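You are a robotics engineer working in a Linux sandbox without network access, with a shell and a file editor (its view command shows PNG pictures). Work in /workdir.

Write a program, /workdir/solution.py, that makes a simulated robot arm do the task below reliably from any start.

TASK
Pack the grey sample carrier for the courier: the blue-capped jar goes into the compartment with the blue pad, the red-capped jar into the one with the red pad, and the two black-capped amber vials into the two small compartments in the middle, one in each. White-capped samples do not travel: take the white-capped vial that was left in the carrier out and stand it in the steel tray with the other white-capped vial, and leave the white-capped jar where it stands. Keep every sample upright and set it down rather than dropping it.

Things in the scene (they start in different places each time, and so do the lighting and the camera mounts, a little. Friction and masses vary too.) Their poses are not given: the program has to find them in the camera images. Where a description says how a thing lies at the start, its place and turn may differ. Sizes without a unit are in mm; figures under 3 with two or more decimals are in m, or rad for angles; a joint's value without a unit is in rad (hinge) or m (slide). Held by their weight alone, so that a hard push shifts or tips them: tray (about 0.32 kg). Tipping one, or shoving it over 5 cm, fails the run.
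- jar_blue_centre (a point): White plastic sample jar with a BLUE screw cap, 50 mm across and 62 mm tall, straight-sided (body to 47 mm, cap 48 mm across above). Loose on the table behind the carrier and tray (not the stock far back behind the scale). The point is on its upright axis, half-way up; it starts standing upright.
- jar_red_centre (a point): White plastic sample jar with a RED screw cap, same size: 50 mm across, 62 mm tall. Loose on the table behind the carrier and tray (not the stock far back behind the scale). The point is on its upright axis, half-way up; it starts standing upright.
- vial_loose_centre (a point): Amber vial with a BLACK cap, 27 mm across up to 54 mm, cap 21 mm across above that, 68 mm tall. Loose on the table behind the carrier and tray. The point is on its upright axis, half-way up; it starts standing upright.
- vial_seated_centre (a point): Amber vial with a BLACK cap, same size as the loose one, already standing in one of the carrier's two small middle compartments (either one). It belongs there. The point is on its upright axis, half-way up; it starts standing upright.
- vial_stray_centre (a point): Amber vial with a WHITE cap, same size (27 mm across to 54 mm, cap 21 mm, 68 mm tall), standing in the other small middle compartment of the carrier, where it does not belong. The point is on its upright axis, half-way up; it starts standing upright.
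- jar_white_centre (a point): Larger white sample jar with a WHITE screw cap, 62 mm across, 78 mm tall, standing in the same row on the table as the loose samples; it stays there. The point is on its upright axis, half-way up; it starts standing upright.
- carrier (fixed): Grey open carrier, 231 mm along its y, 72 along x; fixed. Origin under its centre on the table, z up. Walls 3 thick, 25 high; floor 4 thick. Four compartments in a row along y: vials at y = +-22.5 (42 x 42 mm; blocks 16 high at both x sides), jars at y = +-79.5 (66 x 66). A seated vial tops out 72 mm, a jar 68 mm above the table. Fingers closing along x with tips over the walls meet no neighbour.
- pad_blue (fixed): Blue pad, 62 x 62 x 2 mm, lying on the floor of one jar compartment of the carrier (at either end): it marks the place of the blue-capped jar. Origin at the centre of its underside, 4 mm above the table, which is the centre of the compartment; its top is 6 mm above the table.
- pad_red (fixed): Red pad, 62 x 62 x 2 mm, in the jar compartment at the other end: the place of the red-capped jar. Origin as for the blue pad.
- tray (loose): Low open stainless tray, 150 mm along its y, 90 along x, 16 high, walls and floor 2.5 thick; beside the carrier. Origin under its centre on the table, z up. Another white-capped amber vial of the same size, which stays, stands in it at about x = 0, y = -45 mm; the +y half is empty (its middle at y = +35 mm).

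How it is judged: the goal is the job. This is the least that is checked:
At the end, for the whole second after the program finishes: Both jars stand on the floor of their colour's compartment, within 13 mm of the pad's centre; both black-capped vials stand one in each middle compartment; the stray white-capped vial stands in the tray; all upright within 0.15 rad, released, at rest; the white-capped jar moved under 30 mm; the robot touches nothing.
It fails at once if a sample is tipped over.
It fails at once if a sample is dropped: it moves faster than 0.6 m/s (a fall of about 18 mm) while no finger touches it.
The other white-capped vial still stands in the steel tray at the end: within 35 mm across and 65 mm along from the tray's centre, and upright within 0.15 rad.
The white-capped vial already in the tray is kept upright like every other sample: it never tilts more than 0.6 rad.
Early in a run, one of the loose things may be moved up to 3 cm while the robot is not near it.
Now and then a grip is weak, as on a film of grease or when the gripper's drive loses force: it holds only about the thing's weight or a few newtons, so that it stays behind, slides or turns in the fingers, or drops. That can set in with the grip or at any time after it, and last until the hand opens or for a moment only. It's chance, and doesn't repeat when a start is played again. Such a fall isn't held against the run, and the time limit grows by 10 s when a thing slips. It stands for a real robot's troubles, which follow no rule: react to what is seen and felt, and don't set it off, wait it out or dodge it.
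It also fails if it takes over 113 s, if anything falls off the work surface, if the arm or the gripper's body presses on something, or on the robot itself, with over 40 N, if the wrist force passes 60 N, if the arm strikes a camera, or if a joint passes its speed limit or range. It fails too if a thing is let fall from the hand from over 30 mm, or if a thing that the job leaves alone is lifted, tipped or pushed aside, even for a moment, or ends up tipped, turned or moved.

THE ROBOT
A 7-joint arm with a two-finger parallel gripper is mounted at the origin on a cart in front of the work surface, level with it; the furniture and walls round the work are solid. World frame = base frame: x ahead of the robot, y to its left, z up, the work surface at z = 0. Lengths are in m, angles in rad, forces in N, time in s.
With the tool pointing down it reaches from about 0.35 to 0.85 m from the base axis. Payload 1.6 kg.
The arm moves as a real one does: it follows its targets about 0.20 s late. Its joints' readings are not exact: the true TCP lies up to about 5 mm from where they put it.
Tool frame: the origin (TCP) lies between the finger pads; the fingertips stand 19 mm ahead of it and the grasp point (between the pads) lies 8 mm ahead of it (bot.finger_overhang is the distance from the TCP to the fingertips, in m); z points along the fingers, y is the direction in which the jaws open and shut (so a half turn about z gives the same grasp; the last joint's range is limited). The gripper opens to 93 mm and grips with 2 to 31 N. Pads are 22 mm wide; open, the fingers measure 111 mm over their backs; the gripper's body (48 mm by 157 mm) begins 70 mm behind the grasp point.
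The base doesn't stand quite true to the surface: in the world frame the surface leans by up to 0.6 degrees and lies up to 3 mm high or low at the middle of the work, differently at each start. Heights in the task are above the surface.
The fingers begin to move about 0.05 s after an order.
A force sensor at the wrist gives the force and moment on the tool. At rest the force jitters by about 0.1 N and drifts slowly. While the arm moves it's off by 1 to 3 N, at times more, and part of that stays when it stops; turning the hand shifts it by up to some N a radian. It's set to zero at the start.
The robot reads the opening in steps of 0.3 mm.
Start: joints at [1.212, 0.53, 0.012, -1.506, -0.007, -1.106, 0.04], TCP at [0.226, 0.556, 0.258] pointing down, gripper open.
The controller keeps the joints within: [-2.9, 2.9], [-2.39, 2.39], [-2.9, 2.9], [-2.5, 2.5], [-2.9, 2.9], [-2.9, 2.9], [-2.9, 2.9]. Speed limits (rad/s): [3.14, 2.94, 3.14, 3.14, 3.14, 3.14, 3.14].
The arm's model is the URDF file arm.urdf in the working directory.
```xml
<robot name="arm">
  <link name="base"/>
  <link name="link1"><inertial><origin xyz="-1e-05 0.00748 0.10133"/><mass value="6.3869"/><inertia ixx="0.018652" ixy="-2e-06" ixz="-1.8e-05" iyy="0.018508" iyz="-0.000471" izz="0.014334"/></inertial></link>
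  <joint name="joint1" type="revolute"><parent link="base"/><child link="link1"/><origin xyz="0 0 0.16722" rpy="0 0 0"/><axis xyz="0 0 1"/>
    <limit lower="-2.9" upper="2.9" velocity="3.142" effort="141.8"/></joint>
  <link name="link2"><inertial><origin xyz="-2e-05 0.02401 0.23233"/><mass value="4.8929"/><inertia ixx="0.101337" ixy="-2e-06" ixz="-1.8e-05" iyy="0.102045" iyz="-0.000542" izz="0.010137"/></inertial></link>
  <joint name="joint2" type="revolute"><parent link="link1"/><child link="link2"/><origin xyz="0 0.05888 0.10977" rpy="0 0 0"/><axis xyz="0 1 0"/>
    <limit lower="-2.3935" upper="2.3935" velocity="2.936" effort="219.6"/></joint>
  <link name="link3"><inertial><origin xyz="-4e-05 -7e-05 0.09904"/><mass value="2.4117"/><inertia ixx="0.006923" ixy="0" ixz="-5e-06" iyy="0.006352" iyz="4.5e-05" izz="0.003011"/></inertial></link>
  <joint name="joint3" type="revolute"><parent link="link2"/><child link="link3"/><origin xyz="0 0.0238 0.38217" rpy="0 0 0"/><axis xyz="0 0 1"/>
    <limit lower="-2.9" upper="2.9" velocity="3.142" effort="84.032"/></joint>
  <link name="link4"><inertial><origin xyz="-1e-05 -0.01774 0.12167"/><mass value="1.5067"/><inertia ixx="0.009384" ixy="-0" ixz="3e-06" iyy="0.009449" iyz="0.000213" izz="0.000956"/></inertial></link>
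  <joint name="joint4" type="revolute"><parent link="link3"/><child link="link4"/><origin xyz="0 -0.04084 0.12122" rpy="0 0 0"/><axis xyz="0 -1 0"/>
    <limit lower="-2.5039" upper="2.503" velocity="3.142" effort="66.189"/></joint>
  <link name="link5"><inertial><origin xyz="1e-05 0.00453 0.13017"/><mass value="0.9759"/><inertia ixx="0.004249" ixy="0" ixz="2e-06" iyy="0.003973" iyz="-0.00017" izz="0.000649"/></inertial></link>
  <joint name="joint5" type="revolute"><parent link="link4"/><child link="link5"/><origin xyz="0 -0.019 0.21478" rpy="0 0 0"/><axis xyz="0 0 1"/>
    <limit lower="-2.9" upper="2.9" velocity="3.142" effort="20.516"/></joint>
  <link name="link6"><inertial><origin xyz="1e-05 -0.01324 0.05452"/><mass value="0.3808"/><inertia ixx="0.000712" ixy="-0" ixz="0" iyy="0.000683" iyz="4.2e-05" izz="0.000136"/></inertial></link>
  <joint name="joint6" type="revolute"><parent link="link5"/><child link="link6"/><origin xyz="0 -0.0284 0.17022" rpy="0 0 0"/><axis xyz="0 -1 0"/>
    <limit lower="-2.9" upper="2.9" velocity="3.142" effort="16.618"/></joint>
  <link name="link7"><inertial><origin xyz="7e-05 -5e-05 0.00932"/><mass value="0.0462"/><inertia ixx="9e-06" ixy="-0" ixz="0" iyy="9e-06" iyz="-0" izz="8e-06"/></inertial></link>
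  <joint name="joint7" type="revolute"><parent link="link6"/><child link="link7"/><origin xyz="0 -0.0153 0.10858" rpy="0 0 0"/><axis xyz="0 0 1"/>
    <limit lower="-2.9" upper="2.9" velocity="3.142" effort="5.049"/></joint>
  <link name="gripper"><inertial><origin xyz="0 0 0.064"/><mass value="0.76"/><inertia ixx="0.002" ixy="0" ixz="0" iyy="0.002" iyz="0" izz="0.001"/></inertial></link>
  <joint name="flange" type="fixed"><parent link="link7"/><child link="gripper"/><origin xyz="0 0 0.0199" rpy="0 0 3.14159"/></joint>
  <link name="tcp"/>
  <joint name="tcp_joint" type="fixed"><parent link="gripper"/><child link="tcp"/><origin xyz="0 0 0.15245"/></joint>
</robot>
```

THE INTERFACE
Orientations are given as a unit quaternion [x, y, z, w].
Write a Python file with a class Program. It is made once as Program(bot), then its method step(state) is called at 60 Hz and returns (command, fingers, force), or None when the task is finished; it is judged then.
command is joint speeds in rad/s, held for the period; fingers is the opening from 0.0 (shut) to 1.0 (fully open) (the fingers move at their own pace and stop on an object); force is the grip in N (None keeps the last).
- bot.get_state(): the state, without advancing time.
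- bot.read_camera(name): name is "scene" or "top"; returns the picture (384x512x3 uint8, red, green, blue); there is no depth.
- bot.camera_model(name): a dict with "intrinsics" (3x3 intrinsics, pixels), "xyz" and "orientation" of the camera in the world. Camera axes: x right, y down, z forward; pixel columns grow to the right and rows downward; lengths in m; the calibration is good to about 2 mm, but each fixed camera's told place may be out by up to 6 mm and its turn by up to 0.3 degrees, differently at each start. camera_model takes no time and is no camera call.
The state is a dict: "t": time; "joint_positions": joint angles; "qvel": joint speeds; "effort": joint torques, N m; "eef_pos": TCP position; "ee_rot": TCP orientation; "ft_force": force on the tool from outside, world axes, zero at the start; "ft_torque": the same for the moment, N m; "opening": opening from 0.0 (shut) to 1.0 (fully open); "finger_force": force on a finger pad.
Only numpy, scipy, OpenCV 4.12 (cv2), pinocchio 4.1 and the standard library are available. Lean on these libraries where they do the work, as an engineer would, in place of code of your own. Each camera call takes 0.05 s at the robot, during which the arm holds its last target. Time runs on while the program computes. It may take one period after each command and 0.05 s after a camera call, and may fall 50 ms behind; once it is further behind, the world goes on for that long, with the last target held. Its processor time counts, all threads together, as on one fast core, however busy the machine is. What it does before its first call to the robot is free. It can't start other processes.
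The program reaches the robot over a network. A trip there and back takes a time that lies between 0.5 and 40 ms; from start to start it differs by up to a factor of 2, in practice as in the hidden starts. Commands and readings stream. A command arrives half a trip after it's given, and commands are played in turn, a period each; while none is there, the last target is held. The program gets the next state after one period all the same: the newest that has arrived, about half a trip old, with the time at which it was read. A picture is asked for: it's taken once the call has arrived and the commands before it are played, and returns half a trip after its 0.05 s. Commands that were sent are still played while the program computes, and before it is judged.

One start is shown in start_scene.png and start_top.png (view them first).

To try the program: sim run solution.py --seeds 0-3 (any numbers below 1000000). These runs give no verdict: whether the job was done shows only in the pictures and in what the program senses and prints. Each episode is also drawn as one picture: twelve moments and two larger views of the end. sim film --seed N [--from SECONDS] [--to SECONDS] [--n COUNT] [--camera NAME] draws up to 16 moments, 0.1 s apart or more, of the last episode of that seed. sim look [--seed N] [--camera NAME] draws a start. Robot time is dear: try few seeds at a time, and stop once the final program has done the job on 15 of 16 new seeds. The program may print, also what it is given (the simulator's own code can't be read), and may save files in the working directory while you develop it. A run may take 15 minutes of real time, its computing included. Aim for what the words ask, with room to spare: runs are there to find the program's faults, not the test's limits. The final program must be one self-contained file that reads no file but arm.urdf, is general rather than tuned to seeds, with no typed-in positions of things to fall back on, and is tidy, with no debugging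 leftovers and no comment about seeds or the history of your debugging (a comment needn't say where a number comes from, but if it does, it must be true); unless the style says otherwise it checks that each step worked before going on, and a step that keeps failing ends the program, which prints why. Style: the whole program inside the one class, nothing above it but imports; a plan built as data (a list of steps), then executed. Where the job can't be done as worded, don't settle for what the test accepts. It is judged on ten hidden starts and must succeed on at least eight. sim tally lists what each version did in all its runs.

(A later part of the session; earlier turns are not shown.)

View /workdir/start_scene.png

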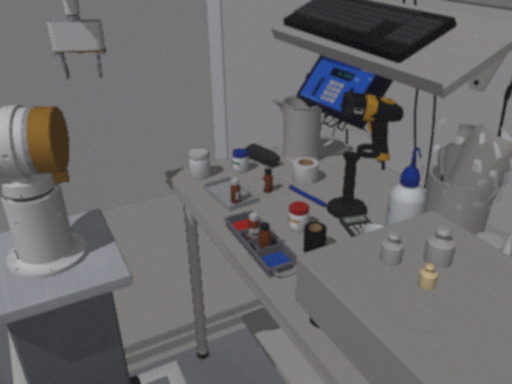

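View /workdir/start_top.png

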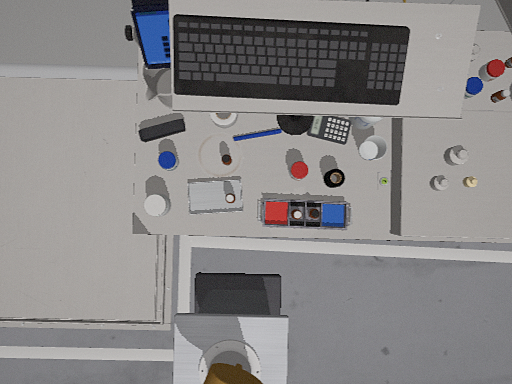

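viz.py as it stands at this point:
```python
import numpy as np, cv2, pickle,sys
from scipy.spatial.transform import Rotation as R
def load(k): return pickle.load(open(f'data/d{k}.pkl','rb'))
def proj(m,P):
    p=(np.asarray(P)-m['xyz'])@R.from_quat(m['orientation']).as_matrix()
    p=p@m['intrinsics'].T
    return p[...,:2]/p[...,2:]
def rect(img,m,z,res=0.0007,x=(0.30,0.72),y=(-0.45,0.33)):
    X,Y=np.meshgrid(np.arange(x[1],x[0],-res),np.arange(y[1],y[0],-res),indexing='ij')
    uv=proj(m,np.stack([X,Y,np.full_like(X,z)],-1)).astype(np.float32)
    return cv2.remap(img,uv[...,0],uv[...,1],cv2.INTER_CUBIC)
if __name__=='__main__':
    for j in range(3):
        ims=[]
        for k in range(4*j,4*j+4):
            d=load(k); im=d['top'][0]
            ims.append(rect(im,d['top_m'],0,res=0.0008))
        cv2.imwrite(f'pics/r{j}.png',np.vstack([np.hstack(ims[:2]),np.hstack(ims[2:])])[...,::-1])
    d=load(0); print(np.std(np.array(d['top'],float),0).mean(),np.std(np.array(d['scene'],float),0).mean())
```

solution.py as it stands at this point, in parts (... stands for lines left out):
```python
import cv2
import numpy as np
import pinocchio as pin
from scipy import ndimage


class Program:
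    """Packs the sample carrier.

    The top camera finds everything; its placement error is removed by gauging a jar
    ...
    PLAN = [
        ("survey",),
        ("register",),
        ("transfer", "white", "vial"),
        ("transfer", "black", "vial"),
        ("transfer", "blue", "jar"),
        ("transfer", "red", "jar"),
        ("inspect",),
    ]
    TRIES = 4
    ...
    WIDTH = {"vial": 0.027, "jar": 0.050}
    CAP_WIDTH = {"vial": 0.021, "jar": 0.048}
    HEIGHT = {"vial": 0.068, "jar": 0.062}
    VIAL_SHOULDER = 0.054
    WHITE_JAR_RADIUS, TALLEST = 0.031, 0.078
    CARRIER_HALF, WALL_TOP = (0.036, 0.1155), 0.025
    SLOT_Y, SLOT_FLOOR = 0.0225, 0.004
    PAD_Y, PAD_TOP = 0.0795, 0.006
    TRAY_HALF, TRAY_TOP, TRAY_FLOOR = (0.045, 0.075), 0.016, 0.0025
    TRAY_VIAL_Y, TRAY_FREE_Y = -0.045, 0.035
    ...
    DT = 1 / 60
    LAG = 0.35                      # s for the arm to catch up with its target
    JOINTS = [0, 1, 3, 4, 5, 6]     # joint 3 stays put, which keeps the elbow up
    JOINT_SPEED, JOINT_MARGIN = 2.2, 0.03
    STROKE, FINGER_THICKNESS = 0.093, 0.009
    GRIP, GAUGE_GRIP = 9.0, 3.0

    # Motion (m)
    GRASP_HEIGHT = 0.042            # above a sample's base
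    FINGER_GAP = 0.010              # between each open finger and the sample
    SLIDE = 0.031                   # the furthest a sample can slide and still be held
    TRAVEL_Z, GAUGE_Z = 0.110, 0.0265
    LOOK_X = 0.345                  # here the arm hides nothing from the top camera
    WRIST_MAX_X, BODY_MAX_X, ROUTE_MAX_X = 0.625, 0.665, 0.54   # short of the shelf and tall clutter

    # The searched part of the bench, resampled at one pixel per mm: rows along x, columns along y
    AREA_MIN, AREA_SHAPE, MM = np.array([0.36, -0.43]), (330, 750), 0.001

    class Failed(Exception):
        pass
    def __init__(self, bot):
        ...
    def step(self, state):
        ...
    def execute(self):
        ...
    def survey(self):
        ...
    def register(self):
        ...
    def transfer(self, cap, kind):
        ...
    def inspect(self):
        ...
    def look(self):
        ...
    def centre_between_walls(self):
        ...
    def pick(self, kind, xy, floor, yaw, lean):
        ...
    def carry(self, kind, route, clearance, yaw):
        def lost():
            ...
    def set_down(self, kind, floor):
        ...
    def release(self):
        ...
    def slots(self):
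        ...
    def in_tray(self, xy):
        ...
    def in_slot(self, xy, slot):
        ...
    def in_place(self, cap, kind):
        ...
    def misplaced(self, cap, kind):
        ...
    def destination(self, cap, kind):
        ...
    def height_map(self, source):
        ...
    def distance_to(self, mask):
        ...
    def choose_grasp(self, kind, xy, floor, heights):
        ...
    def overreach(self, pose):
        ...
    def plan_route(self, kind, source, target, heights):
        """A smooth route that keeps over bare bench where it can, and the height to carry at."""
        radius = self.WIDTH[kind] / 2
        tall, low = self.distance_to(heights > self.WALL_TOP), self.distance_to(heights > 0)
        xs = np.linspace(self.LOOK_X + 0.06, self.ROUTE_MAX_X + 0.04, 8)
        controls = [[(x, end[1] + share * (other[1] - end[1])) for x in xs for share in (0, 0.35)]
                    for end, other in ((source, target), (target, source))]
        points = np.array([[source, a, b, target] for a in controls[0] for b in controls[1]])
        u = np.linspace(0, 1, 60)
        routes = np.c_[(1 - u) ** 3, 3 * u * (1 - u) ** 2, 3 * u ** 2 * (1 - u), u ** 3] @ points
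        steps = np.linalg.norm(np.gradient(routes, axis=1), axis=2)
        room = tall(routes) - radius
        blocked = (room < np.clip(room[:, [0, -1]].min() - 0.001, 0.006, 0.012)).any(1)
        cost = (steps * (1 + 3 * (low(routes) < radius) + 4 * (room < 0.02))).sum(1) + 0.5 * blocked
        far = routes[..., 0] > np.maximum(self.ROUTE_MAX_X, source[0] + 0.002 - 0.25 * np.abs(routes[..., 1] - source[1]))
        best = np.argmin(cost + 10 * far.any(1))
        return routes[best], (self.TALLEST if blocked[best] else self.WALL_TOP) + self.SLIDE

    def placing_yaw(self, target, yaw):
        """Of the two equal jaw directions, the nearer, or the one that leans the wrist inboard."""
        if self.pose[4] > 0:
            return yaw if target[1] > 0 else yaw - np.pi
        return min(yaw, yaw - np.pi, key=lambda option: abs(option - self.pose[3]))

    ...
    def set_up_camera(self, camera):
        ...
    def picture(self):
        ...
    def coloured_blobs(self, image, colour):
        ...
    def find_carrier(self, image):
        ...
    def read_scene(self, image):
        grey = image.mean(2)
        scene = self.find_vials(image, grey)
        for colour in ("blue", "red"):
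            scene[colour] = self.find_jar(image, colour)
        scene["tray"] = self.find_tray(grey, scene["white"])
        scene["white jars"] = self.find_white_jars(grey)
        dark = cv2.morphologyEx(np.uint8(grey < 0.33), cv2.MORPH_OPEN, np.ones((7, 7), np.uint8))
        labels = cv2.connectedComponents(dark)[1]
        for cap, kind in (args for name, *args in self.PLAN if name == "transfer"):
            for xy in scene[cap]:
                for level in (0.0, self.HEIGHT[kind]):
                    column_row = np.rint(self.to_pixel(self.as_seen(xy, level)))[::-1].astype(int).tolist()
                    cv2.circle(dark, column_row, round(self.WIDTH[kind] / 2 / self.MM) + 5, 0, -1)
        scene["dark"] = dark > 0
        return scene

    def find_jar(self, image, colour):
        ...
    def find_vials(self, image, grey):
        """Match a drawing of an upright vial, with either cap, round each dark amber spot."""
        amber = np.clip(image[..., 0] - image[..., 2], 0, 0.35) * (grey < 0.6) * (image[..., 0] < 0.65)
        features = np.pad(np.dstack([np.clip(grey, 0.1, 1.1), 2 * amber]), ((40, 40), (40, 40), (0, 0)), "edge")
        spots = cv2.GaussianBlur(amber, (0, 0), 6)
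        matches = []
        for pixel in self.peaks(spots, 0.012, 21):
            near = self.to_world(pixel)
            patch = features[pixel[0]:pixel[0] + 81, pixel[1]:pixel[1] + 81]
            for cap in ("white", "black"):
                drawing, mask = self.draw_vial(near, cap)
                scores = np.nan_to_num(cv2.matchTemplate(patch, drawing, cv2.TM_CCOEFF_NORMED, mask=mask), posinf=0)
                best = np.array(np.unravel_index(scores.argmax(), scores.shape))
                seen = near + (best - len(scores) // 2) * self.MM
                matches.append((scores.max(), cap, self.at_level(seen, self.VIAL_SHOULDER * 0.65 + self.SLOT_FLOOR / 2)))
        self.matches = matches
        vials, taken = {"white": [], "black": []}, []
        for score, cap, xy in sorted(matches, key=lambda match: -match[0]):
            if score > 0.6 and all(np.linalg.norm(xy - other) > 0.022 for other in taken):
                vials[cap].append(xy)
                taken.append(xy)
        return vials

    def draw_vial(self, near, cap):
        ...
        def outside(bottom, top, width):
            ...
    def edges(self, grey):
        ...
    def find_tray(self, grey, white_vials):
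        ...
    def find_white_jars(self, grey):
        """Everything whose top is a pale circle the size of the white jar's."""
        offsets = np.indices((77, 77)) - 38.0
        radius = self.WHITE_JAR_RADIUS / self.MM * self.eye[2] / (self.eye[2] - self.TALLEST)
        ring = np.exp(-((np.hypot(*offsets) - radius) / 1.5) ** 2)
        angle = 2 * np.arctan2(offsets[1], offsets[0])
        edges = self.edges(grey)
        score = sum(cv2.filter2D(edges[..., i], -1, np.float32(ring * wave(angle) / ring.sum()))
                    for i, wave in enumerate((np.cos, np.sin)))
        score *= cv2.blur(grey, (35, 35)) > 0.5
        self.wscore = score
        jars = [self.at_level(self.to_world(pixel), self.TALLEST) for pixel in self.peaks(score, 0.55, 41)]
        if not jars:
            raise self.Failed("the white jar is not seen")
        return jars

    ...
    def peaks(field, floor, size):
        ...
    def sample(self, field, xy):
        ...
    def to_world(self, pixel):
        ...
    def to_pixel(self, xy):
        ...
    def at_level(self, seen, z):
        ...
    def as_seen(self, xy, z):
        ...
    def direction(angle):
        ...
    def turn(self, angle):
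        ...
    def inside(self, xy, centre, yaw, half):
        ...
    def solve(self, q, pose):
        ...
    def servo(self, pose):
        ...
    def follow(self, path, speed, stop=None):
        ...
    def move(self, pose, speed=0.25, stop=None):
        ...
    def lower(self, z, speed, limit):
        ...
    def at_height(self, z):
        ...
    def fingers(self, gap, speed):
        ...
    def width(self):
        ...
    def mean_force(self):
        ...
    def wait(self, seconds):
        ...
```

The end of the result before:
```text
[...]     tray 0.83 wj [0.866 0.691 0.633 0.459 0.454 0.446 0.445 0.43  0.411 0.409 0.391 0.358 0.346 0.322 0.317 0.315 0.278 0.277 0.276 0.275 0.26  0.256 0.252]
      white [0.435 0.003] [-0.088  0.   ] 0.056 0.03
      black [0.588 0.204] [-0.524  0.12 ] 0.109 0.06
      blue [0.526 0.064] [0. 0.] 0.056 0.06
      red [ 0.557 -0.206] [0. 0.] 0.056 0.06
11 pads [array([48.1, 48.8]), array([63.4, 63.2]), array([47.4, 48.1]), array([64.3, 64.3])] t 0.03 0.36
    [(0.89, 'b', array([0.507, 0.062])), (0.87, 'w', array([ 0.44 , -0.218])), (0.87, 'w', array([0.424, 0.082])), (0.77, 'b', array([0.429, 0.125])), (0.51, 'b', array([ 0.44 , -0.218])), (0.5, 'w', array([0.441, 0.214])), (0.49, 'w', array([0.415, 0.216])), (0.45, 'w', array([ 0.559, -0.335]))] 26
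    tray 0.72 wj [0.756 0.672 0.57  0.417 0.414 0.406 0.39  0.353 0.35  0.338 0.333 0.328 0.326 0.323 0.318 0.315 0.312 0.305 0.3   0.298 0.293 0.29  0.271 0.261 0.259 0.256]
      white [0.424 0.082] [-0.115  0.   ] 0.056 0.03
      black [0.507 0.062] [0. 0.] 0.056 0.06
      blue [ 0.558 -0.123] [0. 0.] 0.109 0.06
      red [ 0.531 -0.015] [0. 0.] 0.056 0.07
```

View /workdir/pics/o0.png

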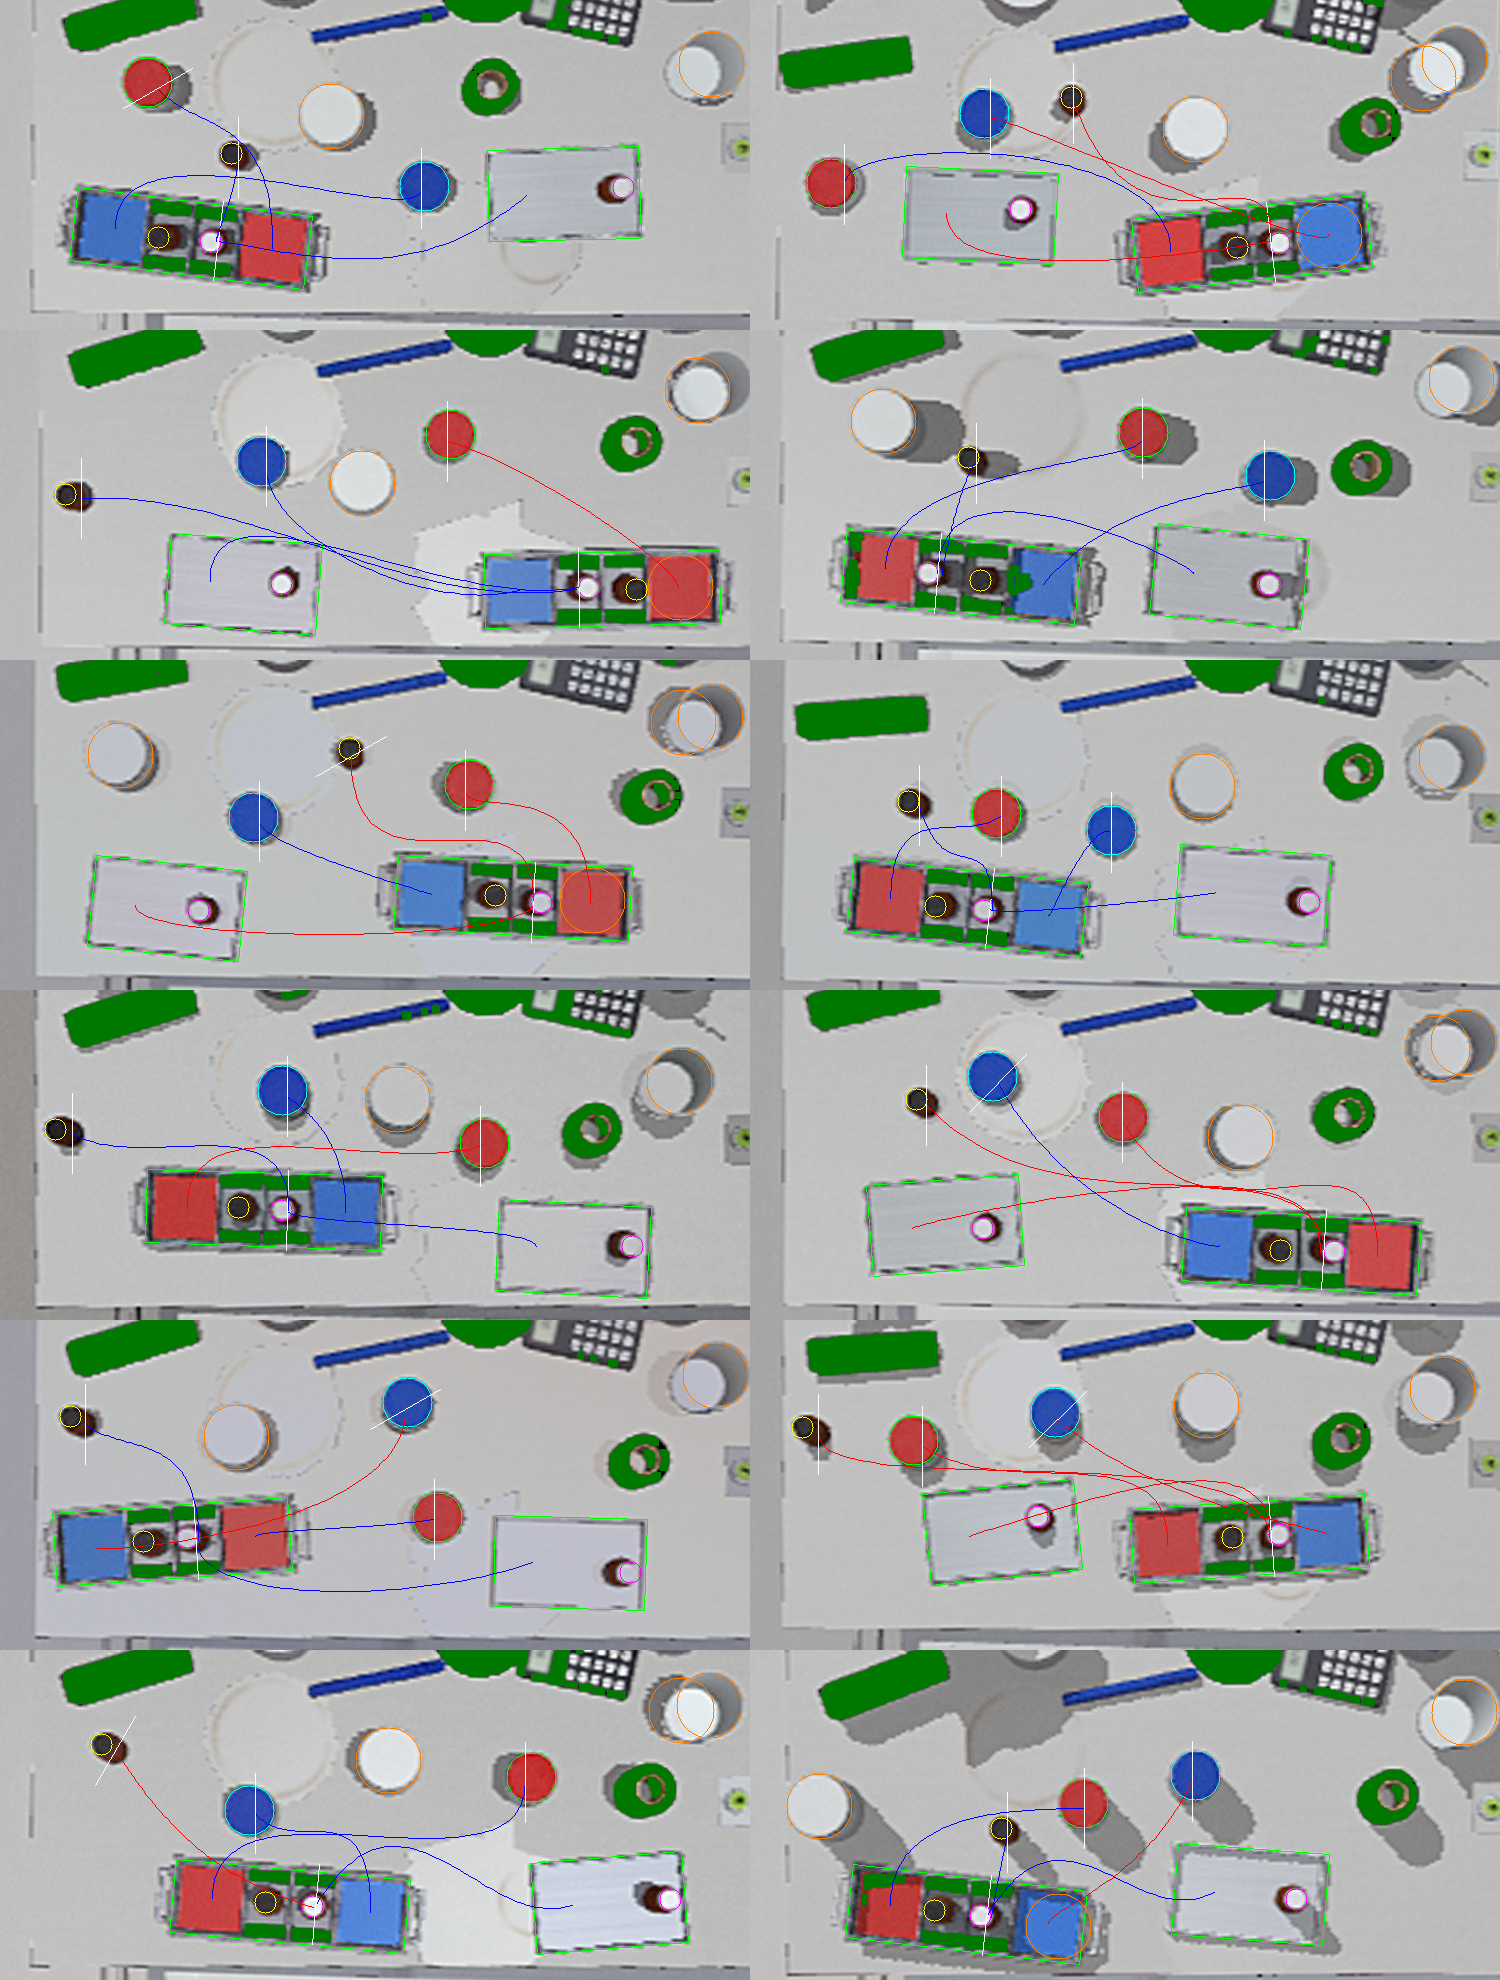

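```bash
cd /workdir; python3 - <<'E'
s=open('solution.py').read()
a=s.index("        radius = self.WIDTH[kind] / 2\n        tall, low"); b=s.index("    def placing_yaw")
s=s[:a]+'''        radius, pitch = self.WIDTH[kind] / 2, 5
        tall, low = self.distance_to(heights > self.WALL_TOP), self.distance_to(heights > 0)
        cells = self.grid[::pitch, ::pitch]
        crowding = np.clip(1 - (tall(cells) - radius) / 0.025, 0, 1)
        off_limits = np.abs(cells[..., 0] - np.clip(cells[..., 0], *self.ROUTE_X))
        cost = (1 + 2 * (low(cells) < radius) + 15 * crowding ** 2 + 300 * off_limits).ravel()

        index = np.arange(cost.size).reshape(cells.shape[:2])
        pairs = [(index[:-1], index[1:]), (index[:, :-1], index[:, 1:]),
                 (index[:-1, :-1], index[1:, 1:]), (index[:-1, 1:], index[1:, :-1])]
        a, b = (np.concatenate([pair[side].ravel() for pair in pairs]) for side in (0, 1))
        cells = cells.reshape(-1, 2)
        graph = sparse.csr_array(((cost[a] + cost[b]) * np.linalg.norm(cells[a] - cells[b], axis=1), (a, b)),
                                 shape=(cost.size, cost.size))
        node, goal = (np.linalg.norm(cells - xy, axis=1).argmin() for xy in (source, target))
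        towards_goal = sparse.csgraph.dijkstra(graph, False, goal, return_predecessors=True)[1]
        route = [source]
        while node != goal:
            node = towards_goal[node]
            route.append(cells[node])
        route = np.pad(route + [target], ((12, 12), (0, 0)), "reflect", reflect_type="odd")
        route = ndimage.gaussian_filter1d(route, 3, axis=0)[12:-12]

        room = tall(route) - radius
        passes_between = room.min() > np.clip(room[[0, -1]].min() - 0.002, 0.006, 0.011)
        return route, (self.WALL_TOP if passes_between else self.TALLEST) + self.SLIDE

'''+s[b:]
s=s.replace("from scipy import ndimage","from scipy import ndimage, sparse")
s=s.replace("    WRIST_MAX_X, BODY_MAX_X, ROUTE_MAX_X = 0.625, 0.665, 0.54   # short of the shelf and tall clutter","    WRIST_MAX_X, BODY_MAX_X = 0.625, 0.665      # short of the shelf and the tall clutter under it\n    ROUTE_X = (0.42, 0.55)          # clear of the bench's front edge and of the shelf")
s=s.replace("        score *= cv2.blur(grey, (35, 35)) > 0.5\n","        score *= (cv2.blur(grey, (35, 35)) > 0.5) & ~self.inside(self.grid, *self.carrier[:2], self.CARRIER_HALF)\n")
s=s.replace("score > 0.6 and","score > 0.65 and").replace("        labels = cv2.connectedComponents(dark)[1]\n","")
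open('solution.py','w').write(s)
E
python3 off.py | grep -E "^      |!!"|awk '{print $(NF-1)}' | sort | uniq -c
cat > dbg.txt <<'E'


import pickle, time, os
Base = Program
class Program(Base):
    def __init__(s, bot):
        s.log=[]; s.frames=[]; s.ev=[]
        outer=s
        class B:
            def __getattr__(b,n): return getattr(bot,n)
            def read_camera(b,n):
                im=bot.read_camera(n); outer.frames.append((outer.state['t'],n,im)); return im
        super().__init__(B())
        s.id=int(abs(bot.camera_model('top')['xyz'][0])*1e6)
        print('id',s.id)
    def say(s,*a):
        with np.printoptions(precision=1,suppress=True): print(f"  {s.state['t']:.1f}",*a)
    def step(s,st):
        r=super().step(st)
        s.log.append((dict(st),s.pose.copy(),s.gap))
        if r is None or len(s.log)%1500==0 and not np.any(r[0]) or st['t']>108 and not hasattr(s,'late'):
            if st['t']>108: s.late=1
            pickle.dump(dict(log=s.log,frames=s.frames,top_m=s.bot.camera_model('top'),shift=s.shift),open(f'exp/r{s.id}.pkl','wb'))
        return r
    def register(s):
        yield from super().register(); s.say('shift',s.shift*1e3)
    def pick(s,kind,xy,floor,yaw,lean):
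        yield from super().pick(kind,xy,floor,yaw,lean); s.say('pick',kind,xy*1e3,'yaw %.2f lean %.2f w %.1f'%(yaw,lean,s.held_width*1e3))
    def lower(s,z,speed,limit):
        r=yield from super().lower(z,speed,limit)
        s.touch=r; return r
    def set_down(s,kind,floor):
        z=s.pose[2]; r=yield from super().set_down(kind,floor)
        s.put=s.pose[:2]-s.shift
        s.say('set',r,'carry z %.3f'%z,'touch',None if s.touch is None else round((s.touch-floor-s.GRASP_HEIGHT)*1e3,1),'w %.1f'%(s.width()*1e3)); return r
    def in_place(s,cap,kind):
        if getattr(s,'put',None) is not None and s.scene[cap]:
            s.say('   seen-put',cap,min(((x-s.put)*1e3 for x in s.scene[cap]),key=np.linalg.norm)); s.put=None
        return super().in_place(cap,kind)
E
cat solution.py dbg.txt > dev.py; sim run dev.py --seeds 0
```

View /workdir/pics/o0.png

```text
     46 0.056
      2 0.109
seed 0: ran (79.83 s, 1.23 s of it while the program computed)
  peaks (forces smoothed over 0.04 s; joint_speed as a share of its limit): {'wrist_N': 17.05, 'joint_speed': 0.59}
  printed:
    id 460667
      14.3 shift [-7.1 -1.9]
      19.9 pick vial [441.2  99. ] yaw -0.12 lean 0.00 w 26.8
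      27.9 set True carry z 0.098 touch -1.7 w 26.8
      31.1    seen-put white [-0.7 -5.1]
      36.1 pick vial [524.9  79.5] yaw 0.00 lean 0.00 w 26.8
      42.0 set True carry z 0.098 touch 1.1 w 26.8
      45.0    seen-put black [1.  2.6]
      50.0 pick jar [504.  -90.9] yaw 0.00 lean 0.00 w 49.7
      57.7 set True carry z 0.098 touch 2.3 w 49.7
    60.7 s, transfer blue jar: it is not seen standing in its place
    61.3 s, transfer blue jar: no upright blue-capped jar is seen to pick up
    62.0 s, transfer blue jar: no upright blue-capped jar is seen to pick up
      62.6    seen-put blue [0.7 7.3]
      67.2 pick jar [593.7 159.7] yaw -0.79 lean 0.12 w 49.7
      73.8 set True carry z 0.098 touch 5.9 w 49.5
      77.0    seen-put red [-1.9  1.9]
    77.0 s, inspect: a blue-capped jar is out of place
    77.6 s, inspect: a blue-capped jar is out of place
    The carrier is packed.
seed 0 drawn, picture: /workdir/pics/film_15_0.png
1 run
```

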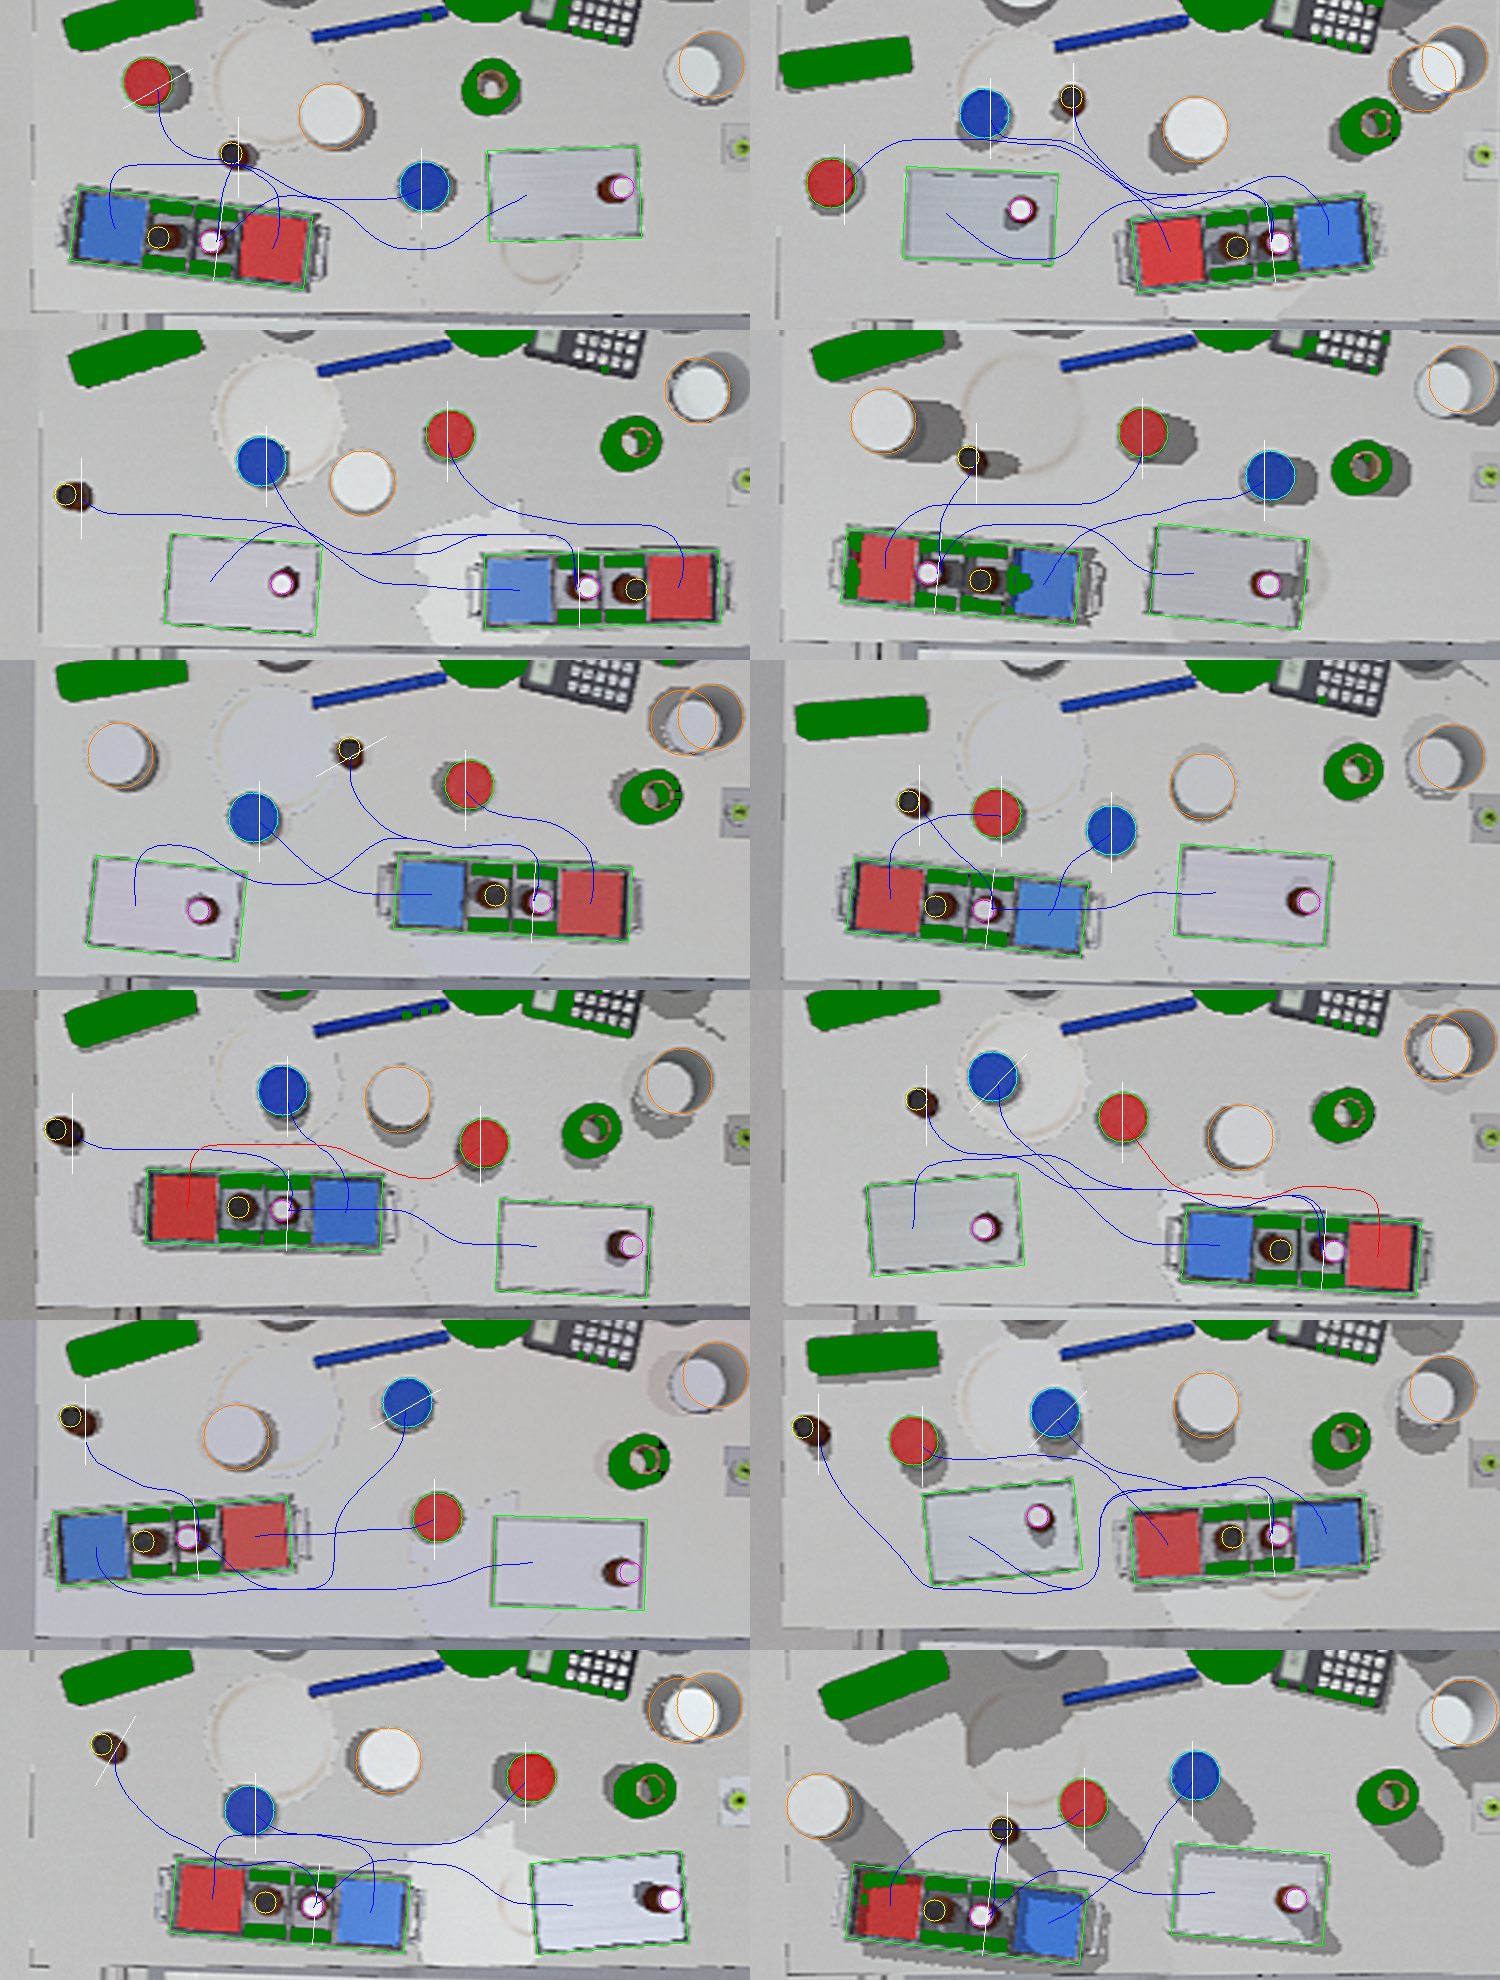

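View /workdir/pics/film_15_0.png

```bash
cd /workdir; cat > fr.py <<'E'
import sys,pickle
from viz import *
d=pickle.load(open(f'exp/r{sys.argv[1]}.pkl','rb'))
F=[f for f in d['frames'] if f[1]=='top'][::2]
idx=[int(a) for a in sys.argv[2:]] or range(len(F))
print([round(f[0],1) for f in F])
cv2.imwrite('pics/a.png',np.vstack([rect(F[i][2],d['top_m'],0,res=0.0005,x=(.37,.62),y=(-.42,.32)) for i in idx])[...,::-1])
E
python3 fr.py 460667 1 3 4 -1
```

View /workdir/pics/a.png

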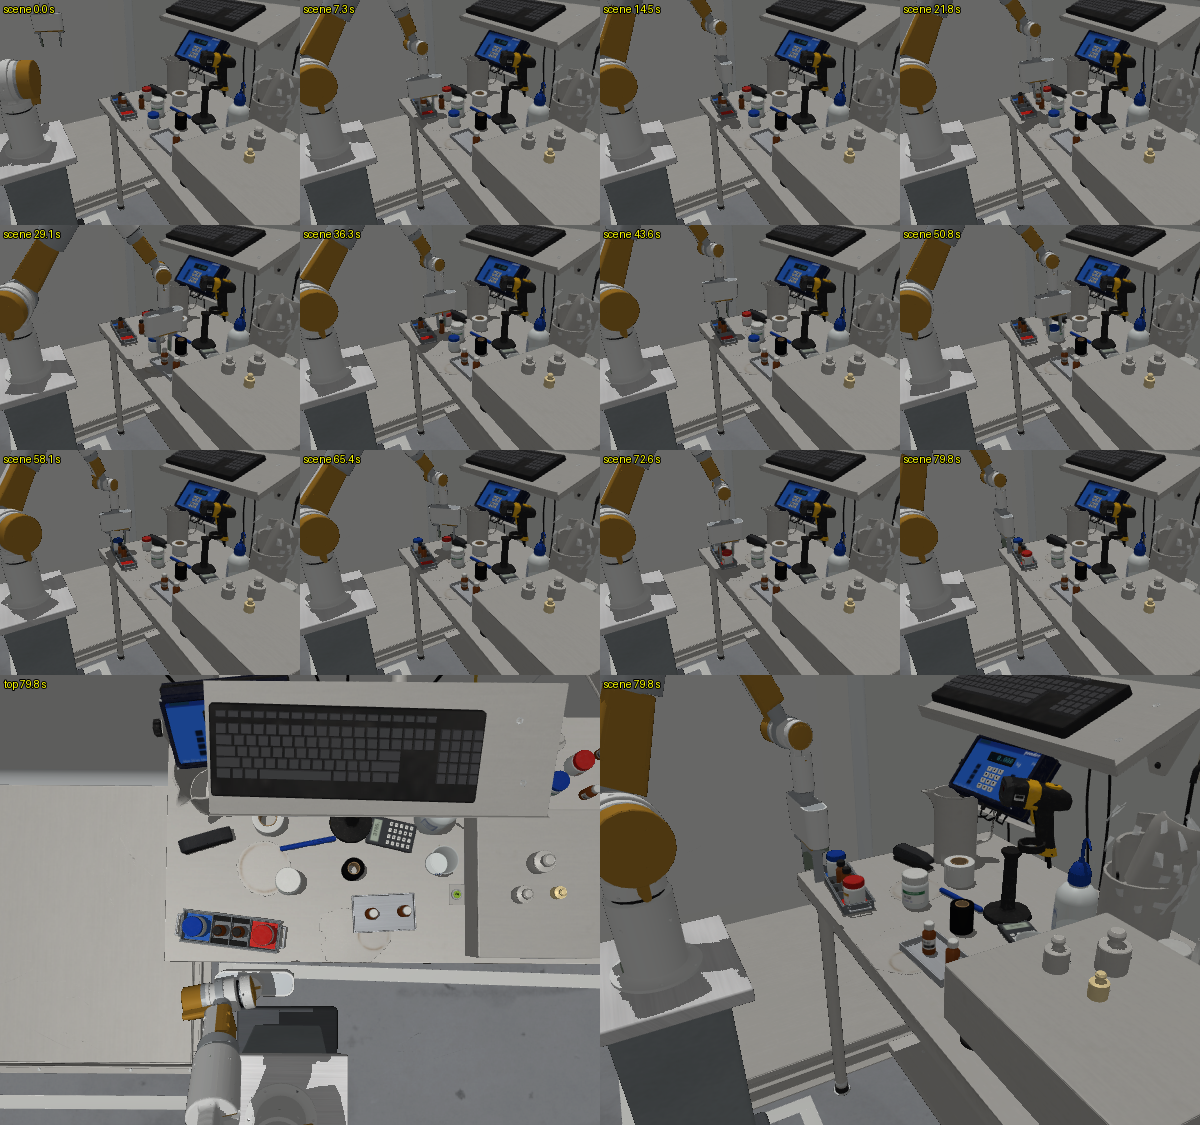

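```text
[0.1, 15.2, 31.1, 45.0, 60.7, 61.3, 62.0, 62.6, 77.0, 77.6, 78.2]
```

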